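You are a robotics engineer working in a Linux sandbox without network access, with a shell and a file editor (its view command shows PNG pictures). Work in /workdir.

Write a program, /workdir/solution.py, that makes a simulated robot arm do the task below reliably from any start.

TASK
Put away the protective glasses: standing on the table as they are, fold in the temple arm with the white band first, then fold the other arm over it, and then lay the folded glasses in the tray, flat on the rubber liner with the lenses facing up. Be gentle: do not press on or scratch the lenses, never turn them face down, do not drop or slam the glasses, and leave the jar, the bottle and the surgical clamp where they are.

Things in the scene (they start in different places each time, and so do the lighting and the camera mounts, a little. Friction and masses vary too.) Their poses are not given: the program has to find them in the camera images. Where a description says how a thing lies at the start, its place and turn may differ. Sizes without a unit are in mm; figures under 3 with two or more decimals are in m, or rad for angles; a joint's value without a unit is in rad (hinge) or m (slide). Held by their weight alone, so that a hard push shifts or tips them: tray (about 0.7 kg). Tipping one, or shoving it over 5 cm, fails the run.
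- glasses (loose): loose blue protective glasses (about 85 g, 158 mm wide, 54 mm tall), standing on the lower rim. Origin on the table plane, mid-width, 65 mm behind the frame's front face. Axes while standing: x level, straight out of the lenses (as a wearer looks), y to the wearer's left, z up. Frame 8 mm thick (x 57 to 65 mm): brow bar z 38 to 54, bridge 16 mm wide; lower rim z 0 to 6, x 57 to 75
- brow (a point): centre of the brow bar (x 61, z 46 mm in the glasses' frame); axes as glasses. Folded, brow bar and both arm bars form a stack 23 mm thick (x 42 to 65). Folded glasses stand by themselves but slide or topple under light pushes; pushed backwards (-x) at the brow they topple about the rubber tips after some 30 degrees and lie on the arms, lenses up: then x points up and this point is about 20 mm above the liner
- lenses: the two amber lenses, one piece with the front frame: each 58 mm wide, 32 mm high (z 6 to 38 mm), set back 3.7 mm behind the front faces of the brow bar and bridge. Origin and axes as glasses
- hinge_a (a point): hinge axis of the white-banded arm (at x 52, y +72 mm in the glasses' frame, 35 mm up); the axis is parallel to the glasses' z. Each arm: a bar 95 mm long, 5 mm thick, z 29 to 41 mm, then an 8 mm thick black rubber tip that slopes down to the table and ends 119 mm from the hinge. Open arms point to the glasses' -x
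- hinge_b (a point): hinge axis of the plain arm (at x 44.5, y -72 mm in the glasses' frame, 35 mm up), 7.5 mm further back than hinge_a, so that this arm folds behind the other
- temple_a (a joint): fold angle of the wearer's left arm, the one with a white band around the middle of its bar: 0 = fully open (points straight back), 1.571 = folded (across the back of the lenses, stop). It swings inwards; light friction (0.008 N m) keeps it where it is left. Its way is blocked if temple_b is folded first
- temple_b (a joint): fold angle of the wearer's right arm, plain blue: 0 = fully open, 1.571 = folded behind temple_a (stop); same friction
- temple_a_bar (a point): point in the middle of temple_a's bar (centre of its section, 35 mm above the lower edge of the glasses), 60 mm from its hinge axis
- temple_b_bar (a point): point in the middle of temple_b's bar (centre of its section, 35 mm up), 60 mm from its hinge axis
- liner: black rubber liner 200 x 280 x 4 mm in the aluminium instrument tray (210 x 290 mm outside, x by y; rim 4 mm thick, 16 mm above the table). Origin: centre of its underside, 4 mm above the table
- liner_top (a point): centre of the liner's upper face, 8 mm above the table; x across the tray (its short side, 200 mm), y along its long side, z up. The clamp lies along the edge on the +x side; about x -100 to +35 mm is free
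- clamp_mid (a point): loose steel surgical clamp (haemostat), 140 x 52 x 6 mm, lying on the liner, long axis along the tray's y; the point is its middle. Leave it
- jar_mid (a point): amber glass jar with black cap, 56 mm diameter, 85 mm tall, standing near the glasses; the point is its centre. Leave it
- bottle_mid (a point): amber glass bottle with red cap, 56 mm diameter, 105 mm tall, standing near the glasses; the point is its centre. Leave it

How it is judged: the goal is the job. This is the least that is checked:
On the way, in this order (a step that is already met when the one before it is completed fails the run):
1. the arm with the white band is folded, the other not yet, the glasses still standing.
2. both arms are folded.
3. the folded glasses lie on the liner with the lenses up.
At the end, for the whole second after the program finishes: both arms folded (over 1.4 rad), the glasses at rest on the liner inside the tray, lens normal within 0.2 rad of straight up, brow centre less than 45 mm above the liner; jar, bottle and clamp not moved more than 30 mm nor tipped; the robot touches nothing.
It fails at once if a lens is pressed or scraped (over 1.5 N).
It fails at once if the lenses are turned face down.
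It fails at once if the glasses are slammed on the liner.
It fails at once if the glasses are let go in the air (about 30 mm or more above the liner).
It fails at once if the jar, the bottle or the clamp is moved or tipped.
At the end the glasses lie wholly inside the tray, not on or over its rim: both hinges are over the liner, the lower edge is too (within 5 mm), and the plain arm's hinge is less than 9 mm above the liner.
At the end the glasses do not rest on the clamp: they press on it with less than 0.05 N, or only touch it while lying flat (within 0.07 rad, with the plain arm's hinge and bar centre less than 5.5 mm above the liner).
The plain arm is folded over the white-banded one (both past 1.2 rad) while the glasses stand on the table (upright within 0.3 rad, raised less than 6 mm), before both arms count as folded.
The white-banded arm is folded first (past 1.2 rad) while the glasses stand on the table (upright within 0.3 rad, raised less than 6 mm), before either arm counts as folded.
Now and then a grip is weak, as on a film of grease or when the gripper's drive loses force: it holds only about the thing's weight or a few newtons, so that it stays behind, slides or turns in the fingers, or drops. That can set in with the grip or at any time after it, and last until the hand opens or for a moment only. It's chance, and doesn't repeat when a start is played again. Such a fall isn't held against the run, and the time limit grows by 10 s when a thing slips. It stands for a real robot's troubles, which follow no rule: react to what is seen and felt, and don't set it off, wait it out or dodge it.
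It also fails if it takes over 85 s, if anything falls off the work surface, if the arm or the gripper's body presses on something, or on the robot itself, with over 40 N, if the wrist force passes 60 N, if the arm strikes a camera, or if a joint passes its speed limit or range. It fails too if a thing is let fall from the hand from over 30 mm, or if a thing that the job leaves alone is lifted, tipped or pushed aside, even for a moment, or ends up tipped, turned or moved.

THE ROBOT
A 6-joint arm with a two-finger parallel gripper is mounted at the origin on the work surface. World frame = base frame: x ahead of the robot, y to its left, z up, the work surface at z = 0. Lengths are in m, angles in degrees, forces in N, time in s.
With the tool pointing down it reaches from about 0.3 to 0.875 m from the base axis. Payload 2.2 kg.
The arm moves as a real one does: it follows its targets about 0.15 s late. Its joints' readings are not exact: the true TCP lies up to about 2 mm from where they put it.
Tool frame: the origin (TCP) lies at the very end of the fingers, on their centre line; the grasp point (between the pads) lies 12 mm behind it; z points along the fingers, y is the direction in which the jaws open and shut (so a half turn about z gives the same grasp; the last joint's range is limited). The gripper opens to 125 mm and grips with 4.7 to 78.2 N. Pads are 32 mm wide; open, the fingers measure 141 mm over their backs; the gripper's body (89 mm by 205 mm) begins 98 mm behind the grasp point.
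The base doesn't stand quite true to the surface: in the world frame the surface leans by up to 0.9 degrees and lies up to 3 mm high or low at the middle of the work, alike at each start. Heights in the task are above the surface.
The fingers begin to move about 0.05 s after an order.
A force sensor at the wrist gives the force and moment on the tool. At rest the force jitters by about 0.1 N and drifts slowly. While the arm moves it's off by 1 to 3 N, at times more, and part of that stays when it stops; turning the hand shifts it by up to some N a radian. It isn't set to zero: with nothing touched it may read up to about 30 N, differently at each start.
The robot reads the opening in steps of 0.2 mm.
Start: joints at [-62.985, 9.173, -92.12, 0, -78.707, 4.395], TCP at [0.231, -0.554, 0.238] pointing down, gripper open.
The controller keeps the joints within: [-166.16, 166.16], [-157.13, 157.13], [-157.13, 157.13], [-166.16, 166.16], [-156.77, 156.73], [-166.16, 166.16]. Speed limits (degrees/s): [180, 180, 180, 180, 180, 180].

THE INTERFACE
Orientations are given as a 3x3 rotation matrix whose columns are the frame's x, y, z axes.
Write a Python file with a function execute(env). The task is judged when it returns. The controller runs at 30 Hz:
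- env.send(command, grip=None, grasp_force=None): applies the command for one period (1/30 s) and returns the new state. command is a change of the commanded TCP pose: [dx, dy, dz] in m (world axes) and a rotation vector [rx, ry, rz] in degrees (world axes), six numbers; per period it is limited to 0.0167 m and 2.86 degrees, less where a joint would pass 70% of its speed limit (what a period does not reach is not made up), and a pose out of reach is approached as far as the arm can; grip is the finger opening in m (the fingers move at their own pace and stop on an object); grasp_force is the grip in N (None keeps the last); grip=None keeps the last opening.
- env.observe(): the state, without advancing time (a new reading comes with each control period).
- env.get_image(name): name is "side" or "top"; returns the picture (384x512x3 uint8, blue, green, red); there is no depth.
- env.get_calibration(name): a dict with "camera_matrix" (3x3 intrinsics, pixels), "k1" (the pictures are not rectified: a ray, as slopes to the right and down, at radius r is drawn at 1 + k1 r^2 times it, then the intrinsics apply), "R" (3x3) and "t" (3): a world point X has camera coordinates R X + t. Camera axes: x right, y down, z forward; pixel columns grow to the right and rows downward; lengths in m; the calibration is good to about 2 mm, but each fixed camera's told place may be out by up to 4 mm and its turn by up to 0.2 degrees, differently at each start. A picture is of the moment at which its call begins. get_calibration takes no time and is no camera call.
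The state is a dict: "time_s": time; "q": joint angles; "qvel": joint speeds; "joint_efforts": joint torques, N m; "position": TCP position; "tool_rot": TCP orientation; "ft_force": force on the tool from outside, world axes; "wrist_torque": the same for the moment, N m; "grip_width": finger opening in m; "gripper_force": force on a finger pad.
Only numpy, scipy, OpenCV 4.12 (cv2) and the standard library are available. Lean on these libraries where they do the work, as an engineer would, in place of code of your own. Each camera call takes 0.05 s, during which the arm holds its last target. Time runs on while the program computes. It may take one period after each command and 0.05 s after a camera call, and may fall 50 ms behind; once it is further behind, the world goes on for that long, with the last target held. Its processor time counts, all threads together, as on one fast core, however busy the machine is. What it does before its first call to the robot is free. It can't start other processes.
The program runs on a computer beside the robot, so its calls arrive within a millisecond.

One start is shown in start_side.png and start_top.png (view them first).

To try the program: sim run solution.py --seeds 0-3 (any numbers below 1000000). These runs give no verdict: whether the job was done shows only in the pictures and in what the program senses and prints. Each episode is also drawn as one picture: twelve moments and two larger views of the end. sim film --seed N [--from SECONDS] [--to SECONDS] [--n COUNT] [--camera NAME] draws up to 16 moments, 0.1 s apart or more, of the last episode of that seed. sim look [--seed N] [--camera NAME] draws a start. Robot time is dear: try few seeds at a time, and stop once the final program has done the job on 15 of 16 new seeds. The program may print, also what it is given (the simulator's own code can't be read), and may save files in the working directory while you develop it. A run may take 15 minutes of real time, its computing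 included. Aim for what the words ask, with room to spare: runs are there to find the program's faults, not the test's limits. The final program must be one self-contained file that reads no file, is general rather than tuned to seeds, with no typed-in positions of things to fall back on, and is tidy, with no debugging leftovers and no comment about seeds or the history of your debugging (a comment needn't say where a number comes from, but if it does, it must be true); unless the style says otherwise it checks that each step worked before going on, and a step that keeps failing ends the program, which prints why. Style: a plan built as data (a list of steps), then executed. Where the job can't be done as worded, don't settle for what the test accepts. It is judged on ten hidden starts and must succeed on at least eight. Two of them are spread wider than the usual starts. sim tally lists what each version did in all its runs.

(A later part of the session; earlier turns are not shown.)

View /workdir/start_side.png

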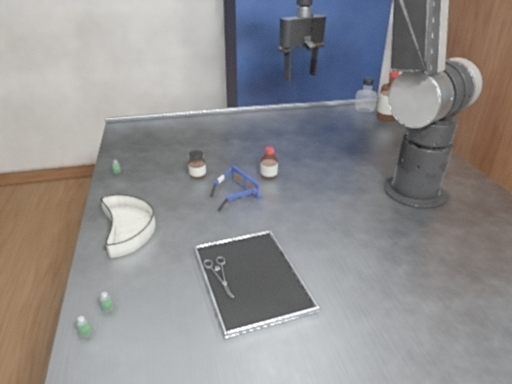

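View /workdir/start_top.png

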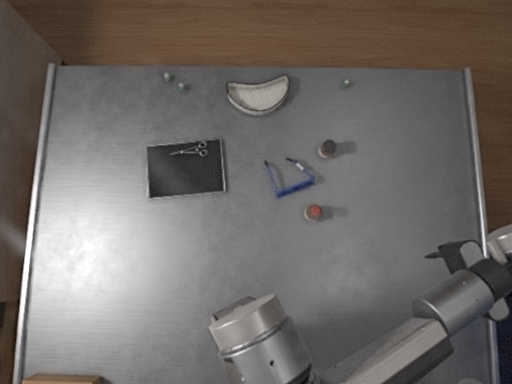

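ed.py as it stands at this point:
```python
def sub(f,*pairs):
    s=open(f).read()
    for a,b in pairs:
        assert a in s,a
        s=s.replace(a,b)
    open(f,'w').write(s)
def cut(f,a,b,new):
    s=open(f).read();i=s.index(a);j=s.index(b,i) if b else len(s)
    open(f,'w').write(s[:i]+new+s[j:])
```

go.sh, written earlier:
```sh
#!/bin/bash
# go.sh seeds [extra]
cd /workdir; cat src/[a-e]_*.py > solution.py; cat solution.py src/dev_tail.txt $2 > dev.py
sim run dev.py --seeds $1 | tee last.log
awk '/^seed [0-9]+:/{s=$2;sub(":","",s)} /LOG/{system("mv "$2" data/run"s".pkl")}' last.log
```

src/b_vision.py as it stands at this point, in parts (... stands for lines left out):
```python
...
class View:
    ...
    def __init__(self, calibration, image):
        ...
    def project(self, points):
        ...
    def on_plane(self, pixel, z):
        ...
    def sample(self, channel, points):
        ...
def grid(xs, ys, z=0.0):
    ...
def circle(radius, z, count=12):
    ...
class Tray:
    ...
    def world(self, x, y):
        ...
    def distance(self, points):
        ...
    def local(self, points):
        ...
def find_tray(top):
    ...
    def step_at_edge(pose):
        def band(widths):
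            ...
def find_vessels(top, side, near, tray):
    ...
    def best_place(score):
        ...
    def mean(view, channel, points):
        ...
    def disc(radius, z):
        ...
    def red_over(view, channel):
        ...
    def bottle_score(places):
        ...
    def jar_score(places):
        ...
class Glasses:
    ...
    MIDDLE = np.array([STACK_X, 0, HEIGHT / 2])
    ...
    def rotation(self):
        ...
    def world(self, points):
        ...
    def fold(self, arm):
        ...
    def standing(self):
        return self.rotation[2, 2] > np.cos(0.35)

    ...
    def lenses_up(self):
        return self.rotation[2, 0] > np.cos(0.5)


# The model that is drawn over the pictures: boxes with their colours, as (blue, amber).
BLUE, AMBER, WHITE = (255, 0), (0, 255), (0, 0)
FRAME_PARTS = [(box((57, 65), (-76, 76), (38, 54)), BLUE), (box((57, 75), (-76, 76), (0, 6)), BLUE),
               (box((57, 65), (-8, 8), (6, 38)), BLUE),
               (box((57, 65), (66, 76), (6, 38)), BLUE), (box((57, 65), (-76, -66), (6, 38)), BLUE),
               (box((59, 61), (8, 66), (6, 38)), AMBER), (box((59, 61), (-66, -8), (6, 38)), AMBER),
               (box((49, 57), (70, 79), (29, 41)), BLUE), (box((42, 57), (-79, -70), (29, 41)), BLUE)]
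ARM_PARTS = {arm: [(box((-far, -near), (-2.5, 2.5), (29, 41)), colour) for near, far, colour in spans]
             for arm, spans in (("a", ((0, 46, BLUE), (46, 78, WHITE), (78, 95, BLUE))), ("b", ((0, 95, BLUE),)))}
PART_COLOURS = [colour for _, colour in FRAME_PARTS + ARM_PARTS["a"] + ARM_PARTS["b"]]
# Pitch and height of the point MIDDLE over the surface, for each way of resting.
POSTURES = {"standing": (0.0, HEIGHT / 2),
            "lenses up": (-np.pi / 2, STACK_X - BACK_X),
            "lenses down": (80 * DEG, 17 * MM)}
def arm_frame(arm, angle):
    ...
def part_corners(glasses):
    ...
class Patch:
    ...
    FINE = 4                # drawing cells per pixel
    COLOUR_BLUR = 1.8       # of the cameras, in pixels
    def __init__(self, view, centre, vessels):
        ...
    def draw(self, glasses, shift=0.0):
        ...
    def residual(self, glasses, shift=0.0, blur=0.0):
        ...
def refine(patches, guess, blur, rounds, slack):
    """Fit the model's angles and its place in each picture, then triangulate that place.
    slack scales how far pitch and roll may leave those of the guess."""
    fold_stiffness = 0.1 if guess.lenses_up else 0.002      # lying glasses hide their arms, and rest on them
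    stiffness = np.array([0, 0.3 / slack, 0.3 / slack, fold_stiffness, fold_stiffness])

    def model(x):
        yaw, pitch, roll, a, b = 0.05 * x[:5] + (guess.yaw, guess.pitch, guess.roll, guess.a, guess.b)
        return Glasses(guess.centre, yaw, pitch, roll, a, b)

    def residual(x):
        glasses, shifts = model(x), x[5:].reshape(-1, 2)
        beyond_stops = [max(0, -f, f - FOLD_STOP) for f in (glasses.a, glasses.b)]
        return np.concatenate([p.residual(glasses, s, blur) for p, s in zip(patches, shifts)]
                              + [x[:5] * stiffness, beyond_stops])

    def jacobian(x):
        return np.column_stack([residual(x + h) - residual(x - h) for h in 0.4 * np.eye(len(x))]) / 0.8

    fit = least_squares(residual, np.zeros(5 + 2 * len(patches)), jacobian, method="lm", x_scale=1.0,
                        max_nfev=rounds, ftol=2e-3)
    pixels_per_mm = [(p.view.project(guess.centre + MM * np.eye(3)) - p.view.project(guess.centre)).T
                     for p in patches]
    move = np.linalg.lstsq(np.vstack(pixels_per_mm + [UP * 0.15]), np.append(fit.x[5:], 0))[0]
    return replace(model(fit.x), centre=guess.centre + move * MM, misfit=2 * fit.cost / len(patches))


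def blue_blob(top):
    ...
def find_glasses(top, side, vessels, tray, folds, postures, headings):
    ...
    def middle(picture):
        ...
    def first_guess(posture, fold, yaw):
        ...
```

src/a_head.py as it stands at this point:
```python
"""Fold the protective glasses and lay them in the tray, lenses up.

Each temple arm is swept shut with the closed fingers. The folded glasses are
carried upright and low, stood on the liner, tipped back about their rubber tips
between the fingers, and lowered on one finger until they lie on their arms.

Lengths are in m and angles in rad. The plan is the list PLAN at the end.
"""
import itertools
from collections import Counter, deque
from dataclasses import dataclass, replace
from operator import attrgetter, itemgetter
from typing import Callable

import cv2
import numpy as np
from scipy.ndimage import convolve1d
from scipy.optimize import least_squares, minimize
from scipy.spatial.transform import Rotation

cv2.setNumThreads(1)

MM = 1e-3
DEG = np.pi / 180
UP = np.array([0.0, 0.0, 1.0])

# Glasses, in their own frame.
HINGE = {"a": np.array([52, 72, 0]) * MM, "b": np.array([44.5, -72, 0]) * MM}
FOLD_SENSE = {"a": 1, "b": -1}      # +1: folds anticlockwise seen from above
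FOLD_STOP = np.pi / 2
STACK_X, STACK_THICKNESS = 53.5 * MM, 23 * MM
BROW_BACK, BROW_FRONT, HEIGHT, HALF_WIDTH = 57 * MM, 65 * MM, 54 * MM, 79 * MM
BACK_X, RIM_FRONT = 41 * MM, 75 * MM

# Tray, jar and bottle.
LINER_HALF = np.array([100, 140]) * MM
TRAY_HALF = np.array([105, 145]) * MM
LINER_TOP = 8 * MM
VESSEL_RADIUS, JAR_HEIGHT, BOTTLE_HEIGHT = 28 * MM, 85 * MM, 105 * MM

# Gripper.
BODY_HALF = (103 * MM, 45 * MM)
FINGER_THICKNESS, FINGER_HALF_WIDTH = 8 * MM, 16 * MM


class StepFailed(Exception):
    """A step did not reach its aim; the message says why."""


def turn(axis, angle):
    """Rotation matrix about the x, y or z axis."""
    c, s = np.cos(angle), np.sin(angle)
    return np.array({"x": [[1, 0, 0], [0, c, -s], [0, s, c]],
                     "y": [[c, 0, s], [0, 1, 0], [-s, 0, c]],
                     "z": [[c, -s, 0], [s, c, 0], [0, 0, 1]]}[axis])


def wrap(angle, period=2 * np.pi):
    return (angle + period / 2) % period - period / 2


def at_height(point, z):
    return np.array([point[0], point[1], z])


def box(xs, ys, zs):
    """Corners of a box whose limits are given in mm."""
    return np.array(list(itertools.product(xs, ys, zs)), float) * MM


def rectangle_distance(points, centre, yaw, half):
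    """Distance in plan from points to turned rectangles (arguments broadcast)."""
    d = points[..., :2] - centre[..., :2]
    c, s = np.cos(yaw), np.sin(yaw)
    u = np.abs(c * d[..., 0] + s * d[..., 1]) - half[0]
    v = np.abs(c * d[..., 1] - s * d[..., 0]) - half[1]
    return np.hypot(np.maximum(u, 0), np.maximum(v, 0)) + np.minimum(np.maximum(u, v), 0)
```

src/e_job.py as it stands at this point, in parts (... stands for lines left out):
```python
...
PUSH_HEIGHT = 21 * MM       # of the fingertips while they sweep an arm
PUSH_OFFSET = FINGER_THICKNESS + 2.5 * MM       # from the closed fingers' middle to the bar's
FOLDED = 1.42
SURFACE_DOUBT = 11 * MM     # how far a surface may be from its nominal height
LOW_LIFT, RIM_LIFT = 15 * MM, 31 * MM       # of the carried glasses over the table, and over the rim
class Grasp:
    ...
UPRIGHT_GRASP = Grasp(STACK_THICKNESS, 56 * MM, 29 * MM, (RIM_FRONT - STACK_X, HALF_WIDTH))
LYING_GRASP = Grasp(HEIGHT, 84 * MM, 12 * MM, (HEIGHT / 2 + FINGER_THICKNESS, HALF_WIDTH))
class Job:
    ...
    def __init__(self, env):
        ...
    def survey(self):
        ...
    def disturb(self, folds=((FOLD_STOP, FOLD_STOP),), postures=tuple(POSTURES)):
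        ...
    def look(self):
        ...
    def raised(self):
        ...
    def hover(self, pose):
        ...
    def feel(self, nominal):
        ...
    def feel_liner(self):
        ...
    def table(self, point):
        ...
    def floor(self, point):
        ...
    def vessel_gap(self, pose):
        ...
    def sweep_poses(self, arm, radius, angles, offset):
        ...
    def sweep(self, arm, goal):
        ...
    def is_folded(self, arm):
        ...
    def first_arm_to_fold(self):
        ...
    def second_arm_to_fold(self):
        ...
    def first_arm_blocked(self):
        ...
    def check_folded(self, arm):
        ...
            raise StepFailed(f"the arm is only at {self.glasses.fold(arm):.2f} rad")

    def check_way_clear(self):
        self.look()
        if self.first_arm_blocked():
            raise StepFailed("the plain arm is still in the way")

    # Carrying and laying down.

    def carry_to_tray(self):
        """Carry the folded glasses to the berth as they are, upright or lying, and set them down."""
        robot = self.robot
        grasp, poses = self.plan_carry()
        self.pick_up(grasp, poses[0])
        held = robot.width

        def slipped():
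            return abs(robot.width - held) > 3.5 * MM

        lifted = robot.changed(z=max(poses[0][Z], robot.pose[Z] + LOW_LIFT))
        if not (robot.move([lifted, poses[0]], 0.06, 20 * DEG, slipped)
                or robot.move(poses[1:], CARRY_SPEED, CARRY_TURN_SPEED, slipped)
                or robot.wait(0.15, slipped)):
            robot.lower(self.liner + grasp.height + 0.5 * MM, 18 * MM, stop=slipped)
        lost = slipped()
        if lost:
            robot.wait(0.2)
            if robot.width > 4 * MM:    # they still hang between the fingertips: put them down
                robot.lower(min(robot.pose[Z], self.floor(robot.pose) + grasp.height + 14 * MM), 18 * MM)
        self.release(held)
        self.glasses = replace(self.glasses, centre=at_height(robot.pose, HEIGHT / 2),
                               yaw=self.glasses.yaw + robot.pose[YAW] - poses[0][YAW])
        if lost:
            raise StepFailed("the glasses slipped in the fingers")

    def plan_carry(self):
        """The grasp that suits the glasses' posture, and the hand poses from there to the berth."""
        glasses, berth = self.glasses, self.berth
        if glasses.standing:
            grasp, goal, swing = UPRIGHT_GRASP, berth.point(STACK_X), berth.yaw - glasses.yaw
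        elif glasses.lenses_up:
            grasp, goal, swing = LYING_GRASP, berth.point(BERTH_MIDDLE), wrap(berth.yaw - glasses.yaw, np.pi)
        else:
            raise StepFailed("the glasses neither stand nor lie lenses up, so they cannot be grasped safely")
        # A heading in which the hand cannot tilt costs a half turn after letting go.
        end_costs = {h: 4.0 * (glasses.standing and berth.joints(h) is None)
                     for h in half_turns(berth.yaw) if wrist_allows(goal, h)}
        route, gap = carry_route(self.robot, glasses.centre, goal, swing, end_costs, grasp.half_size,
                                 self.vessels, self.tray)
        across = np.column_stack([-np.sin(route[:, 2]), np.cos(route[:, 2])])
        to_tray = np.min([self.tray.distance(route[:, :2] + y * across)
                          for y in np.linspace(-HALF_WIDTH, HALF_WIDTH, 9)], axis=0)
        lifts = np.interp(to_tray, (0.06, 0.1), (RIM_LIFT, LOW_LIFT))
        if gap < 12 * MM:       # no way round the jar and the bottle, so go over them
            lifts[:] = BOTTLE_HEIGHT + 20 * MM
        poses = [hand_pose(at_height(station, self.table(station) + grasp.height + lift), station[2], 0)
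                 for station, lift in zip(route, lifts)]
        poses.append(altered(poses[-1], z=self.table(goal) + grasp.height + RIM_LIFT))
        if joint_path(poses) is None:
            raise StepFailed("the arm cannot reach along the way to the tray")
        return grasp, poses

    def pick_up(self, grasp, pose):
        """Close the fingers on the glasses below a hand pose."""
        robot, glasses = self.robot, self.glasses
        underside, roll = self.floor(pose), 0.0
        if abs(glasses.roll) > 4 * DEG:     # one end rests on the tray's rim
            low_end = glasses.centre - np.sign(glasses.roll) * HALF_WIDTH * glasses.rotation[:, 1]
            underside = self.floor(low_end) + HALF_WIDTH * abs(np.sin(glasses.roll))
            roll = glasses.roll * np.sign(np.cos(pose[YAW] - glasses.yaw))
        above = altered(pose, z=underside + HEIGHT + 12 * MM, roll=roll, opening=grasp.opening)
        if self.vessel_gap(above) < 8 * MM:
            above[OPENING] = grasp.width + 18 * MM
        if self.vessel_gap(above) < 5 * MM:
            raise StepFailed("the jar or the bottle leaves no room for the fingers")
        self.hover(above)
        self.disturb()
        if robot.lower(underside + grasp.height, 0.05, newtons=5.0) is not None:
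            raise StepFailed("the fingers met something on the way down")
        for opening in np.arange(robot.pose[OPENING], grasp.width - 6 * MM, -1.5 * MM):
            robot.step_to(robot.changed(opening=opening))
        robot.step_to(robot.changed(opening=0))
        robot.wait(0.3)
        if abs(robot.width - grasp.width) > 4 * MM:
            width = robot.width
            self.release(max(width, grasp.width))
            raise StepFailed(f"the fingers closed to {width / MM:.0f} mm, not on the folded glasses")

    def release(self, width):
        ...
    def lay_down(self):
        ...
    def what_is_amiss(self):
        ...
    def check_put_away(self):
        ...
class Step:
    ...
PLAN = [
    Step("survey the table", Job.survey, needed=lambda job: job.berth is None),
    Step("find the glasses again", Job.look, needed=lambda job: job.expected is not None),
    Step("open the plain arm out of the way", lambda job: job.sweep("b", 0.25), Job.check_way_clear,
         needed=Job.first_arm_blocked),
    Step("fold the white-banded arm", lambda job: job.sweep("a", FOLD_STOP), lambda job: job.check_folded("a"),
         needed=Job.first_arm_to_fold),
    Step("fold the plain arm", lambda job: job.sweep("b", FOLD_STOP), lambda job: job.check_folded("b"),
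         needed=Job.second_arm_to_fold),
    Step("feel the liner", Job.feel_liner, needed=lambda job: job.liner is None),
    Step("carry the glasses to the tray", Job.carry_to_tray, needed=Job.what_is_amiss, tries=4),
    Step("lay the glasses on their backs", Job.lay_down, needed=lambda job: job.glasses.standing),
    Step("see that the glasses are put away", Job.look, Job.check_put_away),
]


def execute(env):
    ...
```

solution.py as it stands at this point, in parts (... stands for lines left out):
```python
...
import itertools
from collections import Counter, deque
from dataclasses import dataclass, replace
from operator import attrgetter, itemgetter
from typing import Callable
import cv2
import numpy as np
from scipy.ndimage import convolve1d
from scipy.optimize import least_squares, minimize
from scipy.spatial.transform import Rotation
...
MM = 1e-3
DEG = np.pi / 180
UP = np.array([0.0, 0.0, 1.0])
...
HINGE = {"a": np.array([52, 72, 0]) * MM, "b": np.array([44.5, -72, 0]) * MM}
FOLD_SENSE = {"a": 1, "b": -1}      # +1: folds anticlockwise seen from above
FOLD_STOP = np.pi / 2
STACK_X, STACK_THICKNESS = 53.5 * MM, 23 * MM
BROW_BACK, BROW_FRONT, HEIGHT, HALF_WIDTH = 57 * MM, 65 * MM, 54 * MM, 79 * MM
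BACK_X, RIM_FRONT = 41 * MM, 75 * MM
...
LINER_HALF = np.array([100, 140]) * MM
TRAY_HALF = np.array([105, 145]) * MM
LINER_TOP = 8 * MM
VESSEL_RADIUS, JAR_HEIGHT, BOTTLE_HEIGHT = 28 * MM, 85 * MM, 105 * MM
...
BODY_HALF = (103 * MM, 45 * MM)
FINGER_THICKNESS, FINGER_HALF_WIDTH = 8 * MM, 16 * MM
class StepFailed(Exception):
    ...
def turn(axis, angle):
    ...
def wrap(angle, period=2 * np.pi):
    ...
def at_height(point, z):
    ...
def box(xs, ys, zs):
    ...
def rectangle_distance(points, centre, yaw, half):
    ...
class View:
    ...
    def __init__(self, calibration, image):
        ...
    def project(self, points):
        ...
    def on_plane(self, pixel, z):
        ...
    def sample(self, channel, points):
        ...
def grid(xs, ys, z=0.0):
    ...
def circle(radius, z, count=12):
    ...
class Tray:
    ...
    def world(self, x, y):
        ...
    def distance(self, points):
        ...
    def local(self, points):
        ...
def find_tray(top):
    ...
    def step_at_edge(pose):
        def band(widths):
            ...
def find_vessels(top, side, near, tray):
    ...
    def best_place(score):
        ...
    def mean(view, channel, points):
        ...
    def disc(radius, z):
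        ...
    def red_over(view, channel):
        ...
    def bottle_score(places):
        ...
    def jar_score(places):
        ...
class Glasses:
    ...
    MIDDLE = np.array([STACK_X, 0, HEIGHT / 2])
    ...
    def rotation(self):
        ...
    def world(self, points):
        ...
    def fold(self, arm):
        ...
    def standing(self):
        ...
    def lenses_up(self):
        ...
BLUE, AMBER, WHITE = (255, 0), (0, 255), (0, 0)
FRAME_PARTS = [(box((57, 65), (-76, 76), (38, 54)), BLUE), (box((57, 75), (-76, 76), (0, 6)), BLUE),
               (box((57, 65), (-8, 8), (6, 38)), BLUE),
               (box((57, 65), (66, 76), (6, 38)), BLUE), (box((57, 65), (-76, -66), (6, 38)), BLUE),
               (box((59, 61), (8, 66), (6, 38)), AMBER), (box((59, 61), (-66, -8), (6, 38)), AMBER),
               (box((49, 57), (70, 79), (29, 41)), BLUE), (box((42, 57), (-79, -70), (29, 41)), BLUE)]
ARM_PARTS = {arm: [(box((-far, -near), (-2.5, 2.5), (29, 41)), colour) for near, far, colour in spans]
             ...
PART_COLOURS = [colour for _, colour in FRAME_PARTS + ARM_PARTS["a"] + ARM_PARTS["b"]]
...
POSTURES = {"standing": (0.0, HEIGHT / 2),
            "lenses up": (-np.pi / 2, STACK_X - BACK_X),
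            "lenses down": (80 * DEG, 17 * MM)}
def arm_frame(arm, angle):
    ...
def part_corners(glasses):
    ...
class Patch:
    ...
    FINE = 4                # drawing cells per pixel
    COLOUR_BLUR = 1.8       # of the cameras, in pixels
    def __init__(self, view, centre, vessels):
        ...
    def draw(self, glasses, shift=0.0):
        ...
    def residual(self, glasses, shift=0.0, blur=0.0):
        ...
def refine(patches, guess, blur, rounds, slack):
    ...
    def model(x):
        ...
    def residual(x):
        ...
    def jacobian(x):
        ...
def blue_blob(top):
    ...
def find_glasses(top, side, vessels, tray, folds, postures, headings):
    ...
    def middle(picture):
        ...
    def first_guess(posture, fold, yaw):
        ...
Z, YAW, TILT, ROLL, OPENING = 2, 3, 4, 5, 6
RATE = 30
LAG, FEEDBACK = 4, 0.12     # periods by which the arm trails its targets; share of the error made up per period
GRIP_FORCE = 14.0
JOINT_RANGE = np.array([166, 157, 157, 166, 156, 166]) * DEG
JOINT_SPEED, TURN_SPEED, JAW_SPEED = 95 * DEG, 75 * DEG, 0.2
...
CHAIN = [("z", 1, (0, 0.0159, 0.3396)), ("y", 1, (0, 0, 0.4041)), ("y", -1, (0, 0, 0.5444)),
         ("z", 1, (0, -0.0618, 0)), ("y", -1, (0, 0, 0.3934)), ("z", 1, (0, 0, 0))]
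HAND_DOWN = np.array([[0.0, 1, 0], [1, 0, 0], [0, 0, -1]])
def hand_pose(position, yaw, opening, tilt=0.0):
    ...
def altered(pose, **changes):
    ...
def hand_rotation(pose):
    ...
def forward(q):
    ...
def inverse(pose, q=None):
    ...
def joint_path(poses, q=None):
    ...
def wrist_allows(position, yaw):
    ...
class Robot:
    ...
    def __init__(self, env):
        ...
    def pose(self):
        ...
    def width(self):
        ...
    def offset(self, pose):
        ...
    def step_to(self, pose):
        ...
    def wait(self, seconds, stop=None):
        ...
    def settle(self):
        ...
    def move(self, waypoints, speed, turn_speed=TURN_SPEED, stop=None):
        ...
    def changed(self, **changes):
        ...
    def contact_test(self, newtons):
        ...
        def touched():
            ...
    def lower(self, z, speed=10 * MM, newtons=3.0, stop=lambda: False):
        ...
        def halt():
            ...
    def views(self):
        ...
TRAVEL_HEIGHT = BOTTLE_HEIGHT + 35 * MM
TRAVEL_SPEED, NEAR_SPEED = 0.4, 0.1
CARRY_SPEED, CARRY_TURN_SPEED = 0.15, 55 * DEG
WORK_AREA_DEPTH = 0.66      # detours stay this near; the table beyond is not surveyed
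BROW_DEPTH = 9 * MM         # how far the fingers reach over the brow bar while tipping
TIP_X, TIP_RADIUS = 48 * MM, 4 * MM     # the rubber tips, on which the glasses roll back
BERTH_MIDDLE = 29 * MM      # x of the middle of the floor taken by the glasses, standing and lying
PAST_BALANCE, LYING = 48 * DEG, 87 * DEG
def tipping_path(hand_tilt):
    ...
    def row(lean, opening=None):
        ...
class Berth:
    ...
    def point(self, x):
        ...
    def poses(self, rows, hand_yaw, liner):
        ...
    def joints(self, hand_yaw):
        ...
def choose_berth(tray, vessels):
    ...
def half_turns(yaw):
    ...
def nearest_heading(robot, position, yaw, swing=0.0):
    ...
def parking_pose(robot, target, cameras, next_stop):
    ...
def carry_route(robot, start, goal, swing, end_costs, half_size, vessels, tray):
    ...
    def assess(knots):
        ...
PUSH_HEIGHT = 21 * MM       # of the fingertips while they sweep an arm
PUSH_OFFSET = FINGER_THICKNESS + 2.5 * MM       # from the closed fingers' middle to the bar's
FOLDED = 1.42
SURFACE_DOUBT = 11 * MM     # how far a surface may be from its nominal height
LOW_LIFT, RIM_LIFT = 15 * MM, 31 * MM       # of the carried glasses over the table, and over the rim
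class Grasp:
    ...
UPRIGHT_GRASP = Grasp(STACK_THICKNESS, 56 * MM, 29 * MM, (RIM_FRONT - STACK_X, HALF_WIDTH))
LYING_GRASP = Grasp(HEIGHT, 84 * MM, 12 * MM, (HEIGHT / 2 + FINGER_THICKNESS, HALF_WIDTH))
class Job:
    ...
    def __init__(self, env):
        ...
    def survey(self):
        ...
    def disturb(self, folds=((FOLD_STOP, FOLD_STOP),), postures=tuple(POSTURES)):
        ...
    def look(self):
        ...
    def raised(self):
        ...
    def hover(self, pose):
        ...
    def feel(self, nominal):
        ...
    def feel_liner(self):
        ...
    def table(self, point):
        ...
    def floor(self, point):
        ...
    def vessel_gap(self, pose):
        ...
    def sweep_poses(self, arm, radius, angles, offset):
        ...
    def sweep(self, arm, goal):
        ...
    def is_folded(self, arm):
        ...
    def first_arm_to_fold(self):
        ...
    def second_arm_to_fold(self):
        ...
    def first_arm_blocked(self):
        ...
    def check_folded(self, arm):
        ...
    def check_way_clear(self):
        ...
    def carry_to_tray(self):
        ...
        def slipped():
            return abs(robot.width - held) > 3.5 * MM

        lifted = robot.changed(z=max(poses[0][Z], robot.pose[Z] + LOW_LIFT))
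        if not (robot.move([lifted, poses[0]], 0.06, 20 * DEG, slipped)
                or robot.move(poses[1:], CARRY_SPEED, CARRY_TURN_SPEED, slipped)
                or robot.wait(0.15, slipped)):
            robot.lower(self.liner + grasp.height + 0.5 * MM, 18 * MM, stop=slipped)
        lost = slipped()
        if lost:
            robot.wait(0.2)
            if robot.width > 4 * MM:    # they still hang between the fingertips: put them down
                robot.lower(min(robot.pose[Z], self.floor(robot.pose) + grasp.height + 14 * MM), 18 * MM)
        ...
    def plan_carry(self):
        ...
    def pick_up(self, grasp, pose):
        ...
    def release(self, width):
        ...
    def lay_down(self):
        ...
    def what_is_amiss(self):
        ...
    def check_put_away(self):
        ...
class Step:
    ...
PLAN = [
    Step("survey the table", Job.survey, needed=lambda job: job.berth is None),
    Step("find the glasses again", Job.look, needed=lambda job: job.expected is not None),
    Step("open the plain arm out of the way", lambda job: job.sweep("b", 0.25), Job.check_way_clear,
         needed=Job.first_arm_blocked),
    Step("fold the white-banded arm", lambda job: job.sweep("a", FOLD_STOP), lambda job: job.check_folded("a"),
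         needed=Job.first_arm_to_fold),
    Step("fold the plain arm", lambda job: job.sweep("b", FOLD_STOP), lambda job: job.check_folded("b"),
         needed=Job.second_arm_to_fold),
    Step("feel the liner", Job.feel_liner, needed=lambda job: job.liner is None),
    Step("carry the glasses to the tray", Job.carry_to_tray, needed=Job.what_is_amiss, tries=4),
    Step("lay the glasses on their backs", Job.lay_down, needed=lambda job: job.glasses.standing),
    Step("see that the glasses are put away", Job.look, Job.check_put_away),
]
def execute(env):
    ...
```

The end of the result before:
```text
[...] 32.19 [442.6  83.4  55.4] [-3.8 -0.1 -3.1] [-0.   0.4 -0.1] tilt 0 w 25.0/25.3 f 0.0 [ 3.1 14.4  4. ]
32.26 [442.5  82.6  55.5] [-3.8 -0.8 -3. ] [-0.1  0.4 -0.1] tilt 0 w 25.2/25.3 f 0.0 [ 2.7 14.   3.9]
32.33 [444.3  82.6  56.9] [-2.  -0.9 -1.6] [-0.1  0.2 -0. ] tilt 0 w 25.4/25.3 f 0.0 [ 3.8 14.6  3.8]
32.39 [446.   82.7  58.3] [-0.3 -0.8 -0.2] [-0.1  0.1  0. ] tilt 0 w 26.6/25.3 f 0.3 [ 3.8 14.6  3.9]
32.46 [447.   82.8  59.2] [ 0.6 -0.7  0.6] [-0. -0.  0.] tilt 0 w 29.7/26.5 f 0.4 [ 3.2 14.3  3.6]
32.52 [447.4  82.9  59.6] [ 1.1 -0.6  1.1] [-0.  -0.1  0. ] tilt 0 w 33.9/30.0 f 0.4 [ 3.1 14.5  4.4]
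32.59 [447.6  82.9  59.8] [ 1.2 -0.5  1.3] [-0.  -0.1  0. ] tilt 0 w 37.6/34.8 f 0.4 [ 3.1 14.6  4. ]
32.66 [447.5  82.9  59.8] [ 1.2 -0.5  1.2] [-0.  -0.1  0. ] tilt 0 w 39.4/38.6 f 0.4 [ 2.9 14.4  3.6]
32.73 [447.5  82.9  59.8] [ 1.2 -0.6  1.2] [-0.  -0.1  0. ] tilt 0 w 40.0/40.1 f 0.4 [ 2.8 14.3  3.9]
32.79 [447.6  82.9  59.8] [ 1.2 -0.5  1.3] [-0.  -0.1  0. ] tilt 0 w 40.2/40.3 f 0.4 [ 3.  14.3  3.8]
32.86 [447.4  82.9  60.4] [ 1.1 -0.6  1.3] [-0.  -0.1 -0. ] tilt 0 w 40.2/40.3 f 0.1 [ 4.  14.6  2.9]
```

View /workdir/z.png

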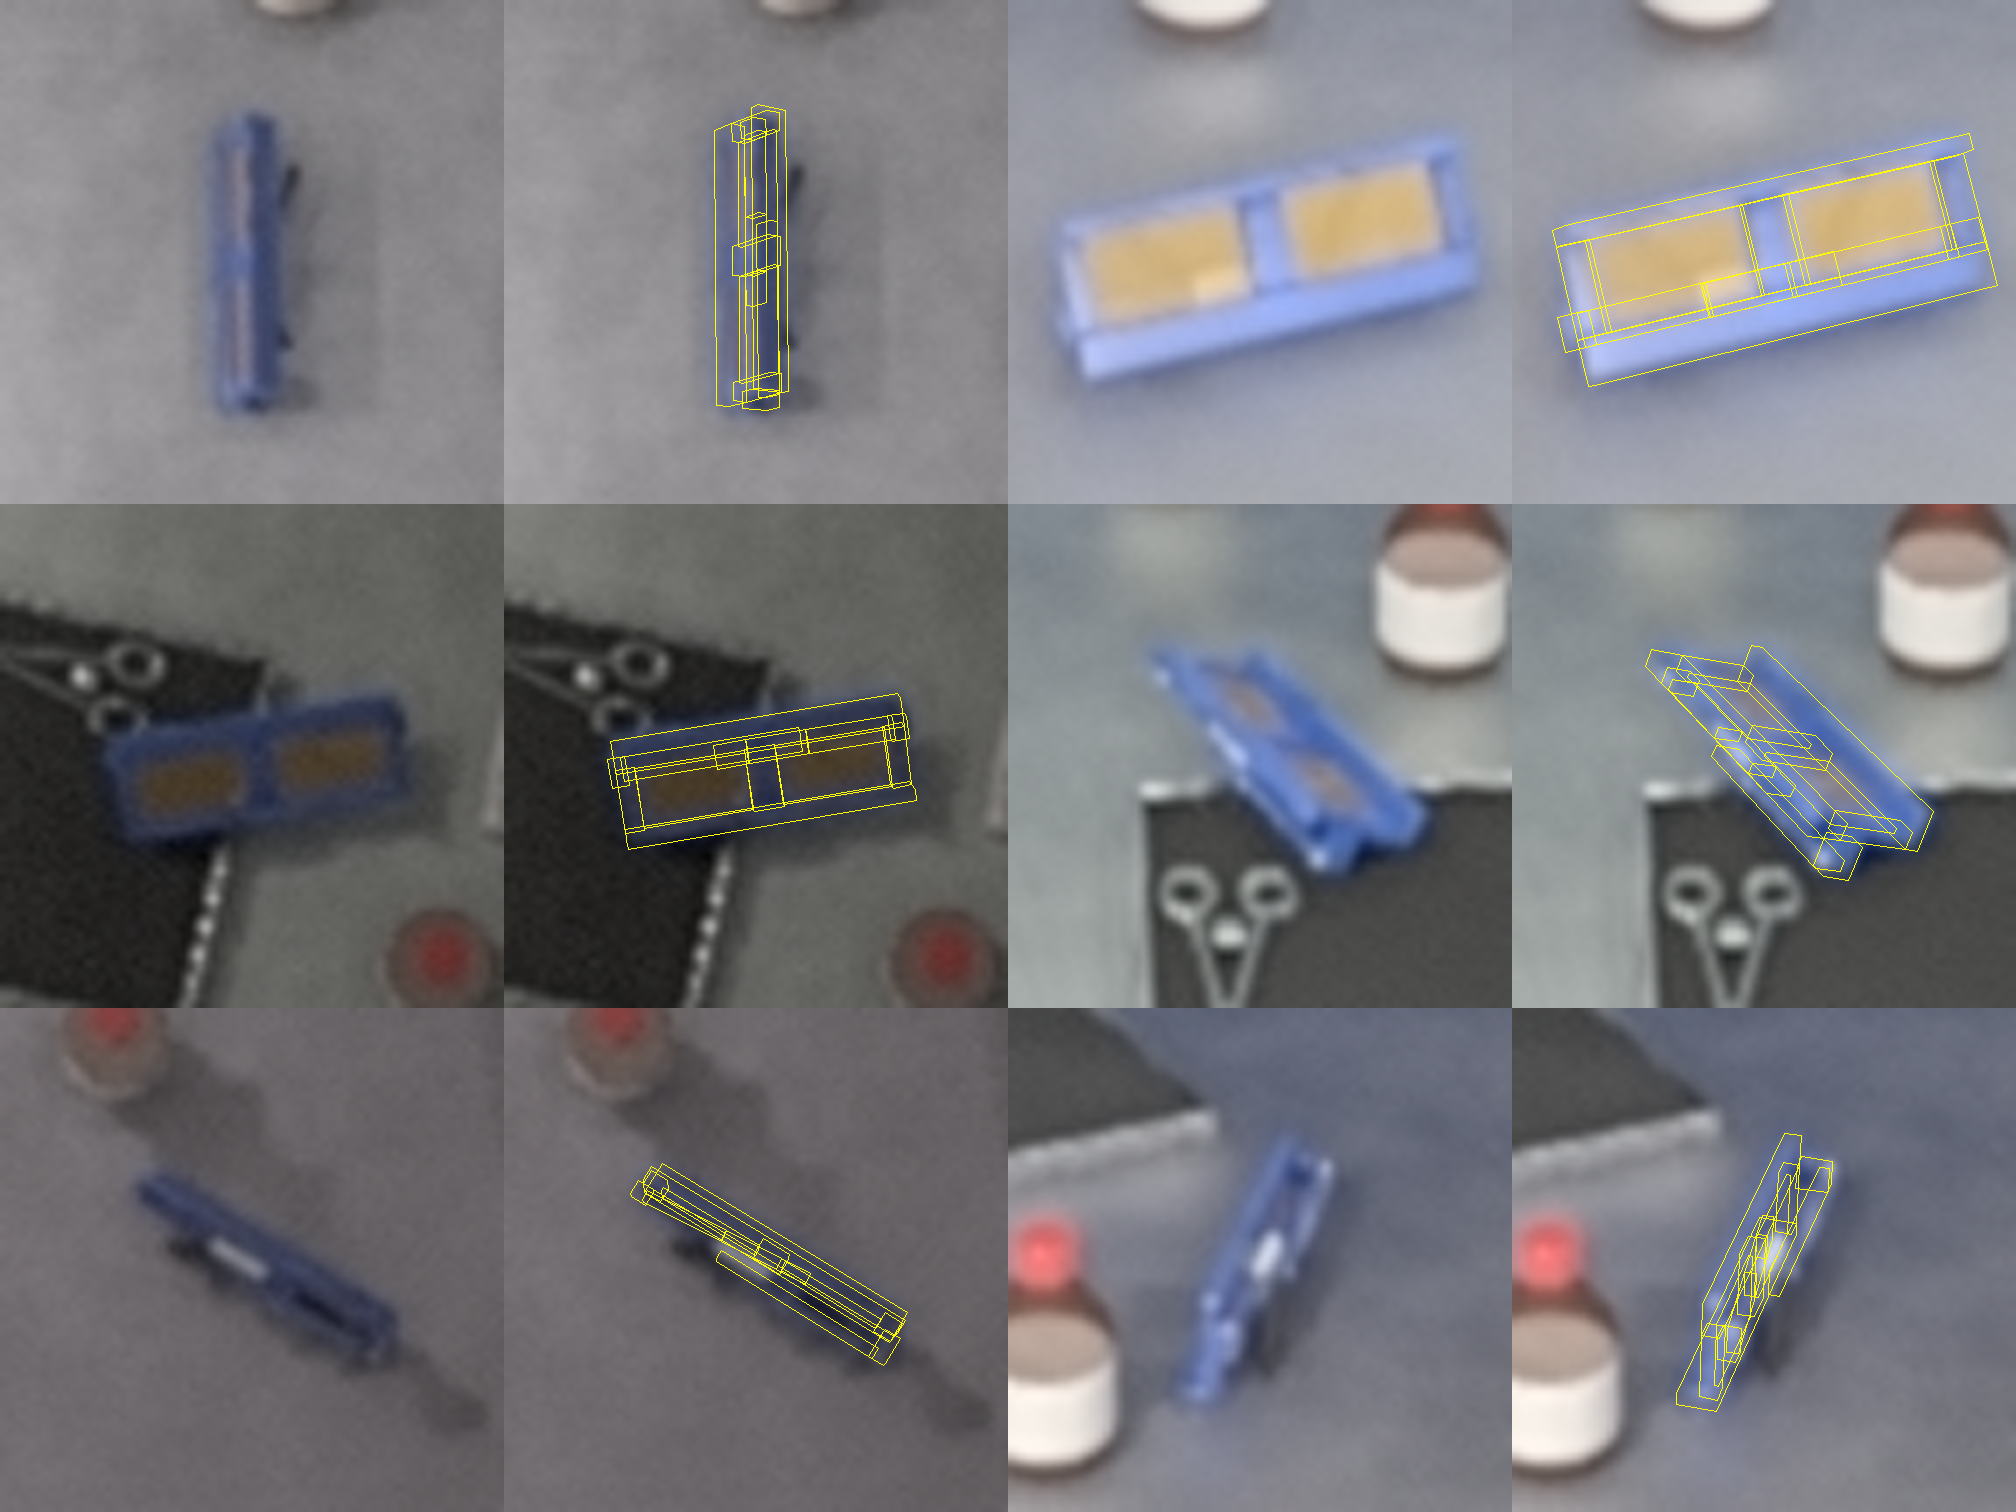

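```bash
cd /workdir; python3 - <<'E'
from ed import *
sub('src/b_vision.py',('''            "lenses down"''','''            "overturned": (-136 * DEG, 18 * MM),
            "lenses down"'''),
("np.cos(0.35)","np.cos(0.45)"),
('''        return self.rotation[2, 0] > np.cos(0.5)
''','''        return -112 * DEG < self.pitch < -47 * DEG

    @property
    def overturned(self):
        """Toppled back beyond flat, to rest on the brow bar's top edge."""
        return -160 * DEG < self.pitch <= -112 * DEG
'''),("0.1 if guess.lenses_up else 0.002","0.002 if guess.standing else 0.1"))
sub('src/a_head.py',("LINER_TOP = 8 * MM","LINER_TOP, RIM_TOP = 8 * MM, 16 * MM"))
sub('src/e_job.py',
('''            robot.lower(self.liner + grasp.height + 0.5 * MM, 18 * MM, stop=slipped)
''','''            landing = self.liner + height
            if robot.lower(landing + 3.5 * MM, 16 * MM, stop=slipped) is None:
                robot.lower(landing - 8 * MM, 5 * MM, newtons=1.8, stop=slipped)
'''),
("        self.pick_up(grasp, poses[0])\n","        height = self.pick_up(grasp, poses[0])\n"),
('''below a hand pose."""''','''below a hand pose; returns the fingertips' height on them."""'''),
('''        self.hover(above)
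        self.disturb()
        if robot.lower(underside + grasp.height, 0.05''','''        fingers = above[:2] + np.outer((-0.5, 0.5), hand_rotation(above)[:2, 1]) * above[OPENING]
        depth = underside + grasp.height
        if np.abs(self.tray.distance(fingers)).min() < 25 * MM:
            depth = max(depth, self.table(pose) + RIM_TOP + 3 * MM)
        self.hover(above)
        self.disturb()
        if robot.lower(depth, 0.05'''),
('''not on the folded glasses")
''','''not on the folded glasses")
        return depth - underside
'''),
('''            raise StepFailed("the glasses neither''','''            self.disturb()
            raise StepFailed("the glasses neither'''),
('''    # Carrying and laying down.

''','''    # Carrying and laying down.

    def rock_flat(self):
        """Nudge overturned glasses by their raised lower rim, so that they rock back onto their arms."""
        glasses = self.glasses
        edge = at_height(glasses.world([RIM_FRONT, 0, 6 * MM]), self.floor(glasses.centre) + 42 * MM)
        yaw = nearest_heading(self.robot, edge, glasses.yaw)
        start, end = (hand_pose(edge + turn("z", glasses.yaw) @ [x - FINGER_THICKNESS, 0, 0], yaw, 0)
                      for x in (-12 * MM, 25 * MM))
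        if min(map(self.vessel_gap, (start, end))) < 5 * MM:
            raise StepFailed("the jar or the bottle leaves no room for the fingers")
        self.hover(start)
        self.disturb()
        self.robot.move([end], 0.03)

    def check_flat(self):
        self.look()
        if self.glasses.overturned:
            raise StepFailed("the glasses are still overturned")

'''),
('''    Step("carry the''','''    Step("rock the fallen glasses flat", Job.rock_flat, Job.check_flat, needed=lambda job: job.glasses.overturned),
    Step("carry the'''))
E
(cat src/slip.txt; echo "TRIG=lambda j,s:s['position'][2]>j.table(s['position'])+.031") > src/tC.txt
(cat src/slip.txt; echo "TRIG=lambda j,s:j.tray.distance(s['position'])<-.0") > src/tF.txt
./go.sh 10 src/tD.txt & sleep 2; wait; ./go.sh 14 src/tC.txt; ./go.sh 16-17 src/tF.txt
```

```text
seed 10: stopped at 48.93 s: the program stopped with an error, or used up its computing time (48.93 s, 1.63 s of it while the program computed)
  peaks (forces smoothed over 0.04 s; joint_speed as a share of its limit): {'wrist_N': 4.53, 'joint_speed': 0.49}
  printed:
    Traceback (most recent call last):
      File "/workdir/dev.py", line 1128, in execute
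        try:_exec(env)
            ~~~~~^^^^^
      File "/workdir/dev.py", line 1082, in execute
        step.action(job)
        ~~~~~~~~~~~^^^^^
      File "/workdir/dev.py", line 939, in carry_to_tray
        landing = self.liner + height
                  ~~~~~~~~~~~^~~~~~~~
    TypeError: unsupported operand type(s) for +: 'float' and 'NoneType'
       see [526.3 218.5  21.2] ypr [271.9   0.    0. ] ab 0.54 0.10 mis 0.06 tray [ 49. 571.] ves [122. -43. -43. 160.]
      0.7 s  done: survey the table
       touch t=10.7 [523. 244.] -1.9 aim -11.0
       see [525.1 219.4  22. ] ypr [272.7  -0.1   0.3] ab 1.59 0.10 mis 0.05 tray [ 48. 572.] ves [123. -44. -40. 162.]
     12.7 s  done: fold the white-banded arm
       see [525.7 219.8  22.2] ypr [273.3   0.1   0.4] ab 1.60 1.57 mis 0.07 tray [ 49. 572.] ves [122. -46. -38. 162.]
     22.2 s  done: fold the plain arm
       touch t=25.3 [ 553. -356.] 13.3 aim -3.0
     25.3 s  done: feel the liner
       see [519.1 269.5  11.9] ypr [ 277.3 -137.8    0. ] ab 1.57 1.57 mis 0.02 tray [ 51. 622.] ves [169. -54.  24. 164.]
     32.1 s  done: TOPPLE
       see [520.5 254.8   7.7] ypr [276.9 -90.2   0.9] ab 1.57 1.56 mis 0.03 tray [ 50. 608.] ves [155. -52.   8. 165.]
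     37.8 s  done: rock the fallen glasses flat
       route [[0.52, 0.25, -1.45], [0.33, 0.17, -1.77], [0.35, -0.01, -2.55], [0.54, -0.36, -2.97]] gap 36
       grip t=42.6 54.0 14.0 berth 10 35
    LOG /workdir/data/r1799222218_5983.pkl
seed 10 drawn, picture: /workdir/pics/film_59_10.png
1 run
seed 14: stopped at 41.25 s: the program stopped with an error, or used up its computing time (41.25 s, 1.42 s of it while the program computed)
  peaks (forces smoothed over 0.04 s; joint_speed as a share of its limit): {'wrist_N': 5.64, 'joint_speed': 0.55}
  printed:
    Traceback (most recent call last):
      File "/workdir/dev.py", line 1128, in execute
        try:_exec(env)
            ~~~~~^^^^^
      File "/workdir/dev.py", line 1082, in execute
        step.action(job)
        ~~~~~~~~~~~^^^^^
      File "/workdir/dev.py", line 939, in carry_to_tray
        landing = self.liner + height
                  ~~~~~~~~~~~^~~~~~~~
    TypeError: unsupported operand type(s) for +: 'float' and 'NoneType'
       see [466.  -68.3  28. ] ypr [131.3  -0.1  -0.1] ab 0.52 0.19 mis 0.04 tray [ -94. -351.] ves [-45. 161. 120.  48.]
      0.7 s  done: survey the table
       touch t=9.3 [485. -87.] 1.3 aim -11.0
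       see [465.7 -65.7  27.7] ypr [133.2  -0.   -0. ] ab 1.58 0.21 mis 0.03 tray [ -94. -348.] ves [-41. 164. 120.  46.]
     11.3 s  done: fold the white-banded arm
       see [464.7 -64.9  27.2] ypr [133.4  -0.   -0. ] ab 1.57 1.54 mis 0.03 tray [ -95. -347.] ves [-42. 164. 118.  45.]
     20.4 s  done: fold the plain arm
       touch t=23.9 [479. 286.] 5.2 aim -3.0
     23.9 s  done: feel the liner
       route [[0.46, -0.06, -3.95], [0.47, -0.04, -3.89], [0.48, 0.1, -3.48], [0.46, 0.28, -3.03]] gap 38
       grip t=29.2 22.3 14.0 berth 186 35
       INJECT 29.575
     31.4 s  failed to carry the glasses to the tray: the glasses slipped in the fingers
       see [472.7 -65.3  27.9] ypr [133.8   0.2   0.3] ab 1.55 1.53 mis 0.04 tray [ -87. -349.] ves [-35. 170. 124.  50.]
     33.3 s  done: find the glasses again
       route [[0.47, -0.07, -3.95], [0.47, -0.02, -3.8], [0.48, 0.09, -3.48], [0.46, 0.28, -3.03]] gap 41
       grip t=37.8 22.3 14.0 berth 186 35
    LOG /workdir/data/r1799222261_7303.pkl
seed 14 drawn, picture: /workdir/pics/film_60_14.png
1 run
seed 16: stopped at 43.76 s: the program stopped with an error, or used up its computing time (43.76 s, 1.23 s of it while the program computed)
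  peaks (forces smoothed over 0.04 s; joint_speed as a share of its limit): {'wrist_N': 10.07, 'joint_speed': 0.47}
  printed:
    Traceback (most recent call last):
      File "/workdir/dev.py", line 1128, in execute
        try:_exec(env)
            ~~~~~^^^^^
      File "/workdir/dev.py", line 1082, in execute
        step.action(job)
        ~~~~~~~~~~~^^^^^
      File "/workdir/dev.py", line 939, in carry_to_tray
        landing = self.liner + height
                  ~~~~~~~~~~~^~~~~~~~
    TypeError: unsupported operand type(s) for +: 'float' and 'NoneType'
       see [ 581.7 -123.5   25.2] ypr [227.   -0.1   0.5] ab 0.18 0.19 mis 0.08 tray [-132. -363.] ves [-46. 158. 111. -14.]
      0.7 s  done: survey the table
       touch t=10.0 [ 598. -103.] 2.7 aim -11.0
       see [ 577.2 -127.1   26.4] ypr [225.9   0.1   0.2] ab 1.57 0.15 mis 0.08 tray [-137. -366.] ves [-55. 158. 106. -11.]
     12.1 s  done: fold the white-banded arm
       see [ 576.6 -131.6   26.5] ypr [223.4   0.2  -0.2] ab 1.58 1.57 mis 0.07 tray [-139. -370.] ves [-65. 152. 103.  -9.]
     21.4 s  done: fold the plain arm
       touch t=25.7 [606. 250.] 6.9 aim -3.0
     25.7 s  done: feel the liner
       route [[0.58, -0.13, -2.38], [0.58, -0.09, -2.44], [0.58, 0.06, -2.67], [0.59, 0.25, -2.96]] gap 53
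       grip t=30.9 22.1 14.1 berth 190 30
       INJECT 33.4083
       touch t=34.5 [588. 170.] 57.3 aim 50.7
     35.3 s  failed to carry the glasses to the tray: the glasses slipped in the fingers
       see [610.  148.2  21.5] ypr [ 200.8 -104.3    1.8] ab 1.57 1.57 mis 0.05 tray [ -56. -101.] ves [ 12. 365. 229. 280.]
     37.1 s  done: find the glasses again
       route [[0.61, 0.15, -2.78], [0.61, 0.16, -2.8], [0.61, 0.2, -2.87], [0.61, 0.25, -2.96]] gap 252
       grip t=41.9 53.2 14.0 berth 190 30
    LOG /workdir/data/r1799222307_8482.pkl
seed 17: stopped at 44.26 s: the program stopped with an error, or used up its computing time (44.26 s, 1.26 s of it while the program computed)
  peaks (forces smoothed over 0.04 s; joint_speed as a share of its limit): {'wrist_N': 11.78, 'joint_speed': 0.52}
  printed:
    Traceback (most recent call last):
      File "/workdir/dev.py", line 1128, in execute
        try:_exec(env)
            ~~~~~^^^^^
      File "/workdir/dev.py", line 1082, in execute
        step.action(job)
        ~~~~~~~~~~~^^^^^
      File "/workdir/dev.py", line 939, in carry_to_tray
        landing = self.liner + height
                  ~~~~~~~~~~~^~~~~~~~
    TypeError: unsupported operand type(s) for +: 'float' and 'NoneType'
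       see [550.1 154.   28.1] ypr [291.   -0.6  -0.2] ab 0.31 0.18 mis 0.09 tray [-23. 447.] ves [-26. 161. 120. -49.]
      0.7 s  done: survey the table
       touch t=10.9 [539. 178.] -1.1 aim -11.0
       see [549.5 154.3  28.3] ypr [289.8  -0.8   0.1] ab 1.59 0.18 mis 0.09 tray [-23. 447.] ves [-29. 161. 122. -46.]
     13.0 s  done: fold the white-banded arm
       see [550.3 154.8  28.7] ypr [290.6  -1.    0.4] ab 1.59 1.57 mis 0.07 tray [-22. 447.] ves [-26. 160. 121. -49.]
     22.4 s  done: fold the plain arm
       touch t=25.3 [ 555. -293.] 12.5 aim -3.0
     25.3 s  done: feel the liner
       route [[0.55, 0.15, -1.21], [0.44, 0.12, -1.78], [0.39, 0.07, -2.06], [0.54, -0.29, -3.09]] gap 36
       grip t=30.8 22.3 14.0 berth 183 35
       INJECT 34.5167
     35.8 s  failed to carry the glasses to the tray: the glasses slipped in the fingers
       see [ 518.2 -178.5   29.5] ypr [188.5 -93.5  -7.4] ab 1.57 1.57 mis 0.10 tray [-73. 116.] ves [-232. -384.  -58. -196.]
     37.6 s  done: find the glasses again
       route [[0.52, -0.18, -2.99], [0.52, -0.19, -3.0], [0.54, -0.24, -3.04], [0.56, -0.29, -3.09]] gap 91
       grip t=42.0 54.2 13.9 berth 183 35
    LOG /workdir/data/r1799222307_8483.pkl
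seed 16 drawn, picture: /workdir/pics/film_62_16.png
seed 17 drawn, picture: /workdir/pics/film_62_17.png
2 run
```

```bash
cd /workdir; python3 - <<'E'
from ed import *
sub('src/dev_tail.txt',("    _pu(self,*a);","    h=_pu(self,*a);"),("round(self.berth.hand_tilt/DEG))","round(self.berth.hand_tilt/DEG));return h"))
sub('src/e_job.py',("grasp.height + 14 * MM), 18 * MM)","grasp.height + 14 * MM), newtons=2.0)"))
E
./go.sh 10 src/tD.txt; ./go.sh 16-17 src/tF.txt; ./go.sh 25; wc -l solution.py src/*
```

```text
seed 10: ran (55.73 s, 1.86 s of it while the program computed)
  peaks (forces smoothed over 0.04 s; joint_speed as a share of its limit): {'wrist_N': 4.53, 'joint_speed': 0.49}
  printed:
       see [526.3 218.5  21.2] ypr [271.9   0.    0. ] ab 0.54 0.10 mis 0.06 tray [ 49. 571.] ves [122. -43. -43. 160.]
      0.8 s  done: survey the table
       touch t=10.7 [523. 244.] -1.9 aim -11.0
       see [525.1 219.4  21.9] ypr [272.6  -0.1   0.4] ab 1.59 0.10 mis 0.05 tray [ 48. 572.] ves [123. -44. -40. 162.]
     12.7 s  done: fold the white-banded arm
       see [525.7 219.7  22.2] ypr [273.3   0.1   0.4] ab 1.60 1.57 mis 0.07 tray [ 49. 572.] ves [122. -46. -38. 162.]
     22.2 s  done: fold the plain arm
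       touch t=25.3 [ 553. -356.] 13.3 aim -3.0
     25.3 s  done: feel the liner
       see [519.1 269.4  11.9] ypr [ 276.5 -137.7   -1. ] ab 1.57 1.57 mis 0.03 tray [ 51. 622.] ves [170. -52.  21. 165.]
     32.1 s  done: TOPPLE
       see [520.8 254.5   7.7] ypr [276.2 -91.4   1. ] ab 1.57 1.56 mis 0.03 tray [ 50. 607.] ves [155. -51.   5. 165.]
     37.8 s  done: rock the fallen glasses flat
       route [[0.52, 0.25, -1.46], [0.34, 0.17, -1.55], [0.34, -0.04, -2.37], [0.54, -0.36, -2.97]] gap 35
       grip t=42.5 54.0 14.0 berth 10 35
       touch t=51.8 [ 543. -358.] 25.0 aim 17.3
     52.5 s  done: carry the glasses to the tray
       see [ 541.2 -358.4   22.1] ypr [189.5 -91.3   2. ] ab 1.57 1.57 mis 0.13 tray [-35.  -0.] ves [ -21. -456. -245. -593.]
     54.4 s  done: see that the glasses are put away
    LOG /workdir/data/r1799222372_10842.pkl
seed 10 drawn, picture: /workdir/pics/film_63_10.png
1 run
seed 16: ran (50.48 s, 1.61 s of it while the program computed)
  peaks (forces smoothed over 0.04 s; joint_speed as a share of its limit): {'wrist_N': 6.71, 'joint_speed': 0.47}
  printed:
       see [ 581.7 -123.5   25.2] ypr [227.   -0.1   0.5] ab 0.18 0.19 mis 0.08 tray [-132. -363.] ves [-46. 158. 111. -14.]
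      0.7 s  done: survey the table
       touch t=10.0 [ 598. -103.] 2.7 aim -11.0
       see [ 577.  -126.9   26.4] ypr [225.9   0.1   0.2] ab 1.57 0.15 mis 0.08 tray [-138. -366.] ves [-55. 158. 106. -11.]
     12.2 s  done: fold the white-banded arm
       see [ 576.3 -131.5   26.5] ypr [223.9   0.2  -0.2] ab 1.58 1.57 mis 0.07 tray [-139. -370.] ves [-64. 153. 102. -10.]
     21.4 s  done: fold the plain arm
       touch t=25.7 [606. 250.] 6.9 aim -3.0
     25.7 s  done: feel the liner
       route [[0.58, -0.13, -2.38], [0.58, -0.09, -2.43], [0.58, 0.06, -2.67], [0.59, 0.25, -2.96]] gap 53
       grip t=31.0 22.1 14.1 berth 190 30
       INJECT 33.425
     34.7 s  failed to carry the glasses to the tray: the glasses slipped in the fingers
       see [607.9 140.3  22.5] ypr [ 214.6 -110.1    1.2] ab 1.57 1.57 mis 0.05 tray [ -59. -108.] ves [ 92. 346. 283. 213.]
     36.5 s  done: find the glasses again
       route [[0.61, 0.14, -2.54], [0.61, 0.15, -2.58], [0.61, 0.2, -2.75], [0.61, 0.25, -2.96]] gap 246
       grip t=41.3 51.8 14.0 berth 190 30
       touch t=46.3 [615. 252.] 17.7 aim 10.9
     47.0 s  done: carry the glasses to the tray
       see [605.1 248.3  17.1] ypr [189.4 -88.2   1.8] ab 1.57 1.57 mis 0.03 tray [-43.  -2.] ves [-49. 460. 180. 420.]
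     49.1 s  done: see that the glasses are put away
    LOG /workdir/data/r1799222428_12162.pkl
seed 17: ran (49.85 s, 1.52 s of it while the program computed)
  peaks (forces smoothed over 0.04 s; joint_speed as a share of its limit): {'wrist_N': 8.24, 'joint_speed': 0.53}
  printed:
       see [550.1 154.   28.1] ypr [291.   -0.6  -0.2] ab 0.31 0.18 mis 0.09 tray [-23. 447.] ves [-26. 161. 120. -49.]
      0.7 s  done: survey the table
       touch t=10.9 [539. 178.] -1.1 aim -11.0
       see [549.8 154.   28.2] ypr [290.2  -0.8   0. ] ab 1.58 0.18 mis 0.08 tray [-23. 447.] ves [-28. 161. 121. -47.]
     13.0 s  done: fold the white-banded arm
       see [550.4 155.5  29.2] ypr [291.9  -1.3   0.3] ab 1.60 1.58 mis 0.07 tray [-22. 448.] ves [-22. 161. 121. -52.]
     22.4 s  done: fold the plain arm
       touch t=25.3 [ 555. -293.] 12.5 aim -3.0
     25.3 s  done: feel the liner
       route [[0.55, 0.16, -1.19], [0.44, 0.12, -1.76], [0.39, 0.07, -2.05], [0.54, -0.29, -3.09]] gap 37
       grip t=30.7 22.3 14.0 berth 183 35
       INJECT 34.4583
     35.8 s  failed to carry the glasses to the tray: the glasses slipped in the fingers
       see [ 507.2 -178.7   27.6] ypr [190.1 -67.5   7.6] ab 1.57 1.58 mis 0.06 tray [-84. 117.] ves [-254. -376.  -75. -192.]
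     37.5 s  done: find the glasses again
       route [[0.51, -0.18, -2.96], [0.51, -0.19, -2.98], [0.54, -0.24, -3.03], [0.56, -0.29, -3.09]] gap 92
       grip t=42.2 53.6 14.0 berth 183 35
       touch t=46.0 [ 565. -292.] 31.4 aim 28.0
     46.8 s  done: carry the glasses to the tray
       see [ 576.  -291.9   26.7] ypr [183.4 -87.8   2.3] ab 1.57 1.57 mis 0.09 tray [-21.  -0.] ves [-146. -520.   10. -317.]
     48.5 s  done: see that the glasses are put away
    LOG /workdir/data/r1799222426_12161.pkl
seed 16 drawn, picture: /workdir/pics/film_65_16.png
seed 17 drawn, picture: /workdir/pics/film_65_17.png
2 run
seed 25: ran (55.25 s, 1.18 s of it while the program computed)
  peaks (forces smoothed over 0.04 s; joint_speed as a share of its limit): {'wrist_N': 7.31, 'joint_speed': 0.52}
  printed:
       see [537.6 143.4  23.4] ypr [266.3  -0.1   0.3] ab 0.07 0.25 mis 0.04 tray [133. 471.] ves [-40. 152. 122. -23.]
      0.7 s  done: survey the table
       touch t=11.2 [537. 169.] -1.0 aim -11.0
       see [535.5 142.7  24.1] ypr [267.7  -0.1   0.5] ab 1.59 0.24 mis 0.04 tray [131. 471.] ves [-37. 155. 120. -24.]
     13.1 s  done: fold the white-banded arm
       see [535.8 143.4  25. ] ypr [267.8   0.1   0.2] ab 1.59 1.59 mis 0.06 tray [131. 471.] ves [-36. 155. 121. -24.]
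     22.2 s  done: fold the plain arm
       touch t=25.8 [ 452. -345.] 12.2 aim -3.0
     25.8 s  done: feel the liner
       route [[0.54, 0.14, -1.61], [0.35, 0.05, -0.81], [0.43, -0.21, -0.34], [0.47, -0.34, 0.15]] gap 35
       grip t=31.3 22.1 14.0 berth 8 35
       touch t=39.4 [ 467. -343.] 40.9 aim 33.2
     40.1 s  done: carry the glasses to the tray
     52.1 s  done: lay the glasses on their backs
       see [ 429.9 -344.9   22.7] ypr [372.6 -91.9   0.4] ab 1.57 1.57 mis 0.10 tray [-45.   4.] ves [368. 449. 155. 343.]
     54.0 s  done: see that the glasses are put away
    LOG /workdir/data/r1799222476_14792.pkl
seed 25 drawn, picture: /workdir/pics/film_66_25.png
1 run
  1091 solution.py
    79 src/a_head.py
   327 src/b_vision.py
   181 src/c_robot.py
   153 src/d_plan.py
    39 src/dev_tail.txt
   351 src/e_job.py
    13 src/slip.txt
    14 src/tA.txt
    14 src/tB.txt
    14 src/tC.txt
     5 src/tD.txt
     4 src/tE.txt
    14 src/tF.txt
  2299 total
```

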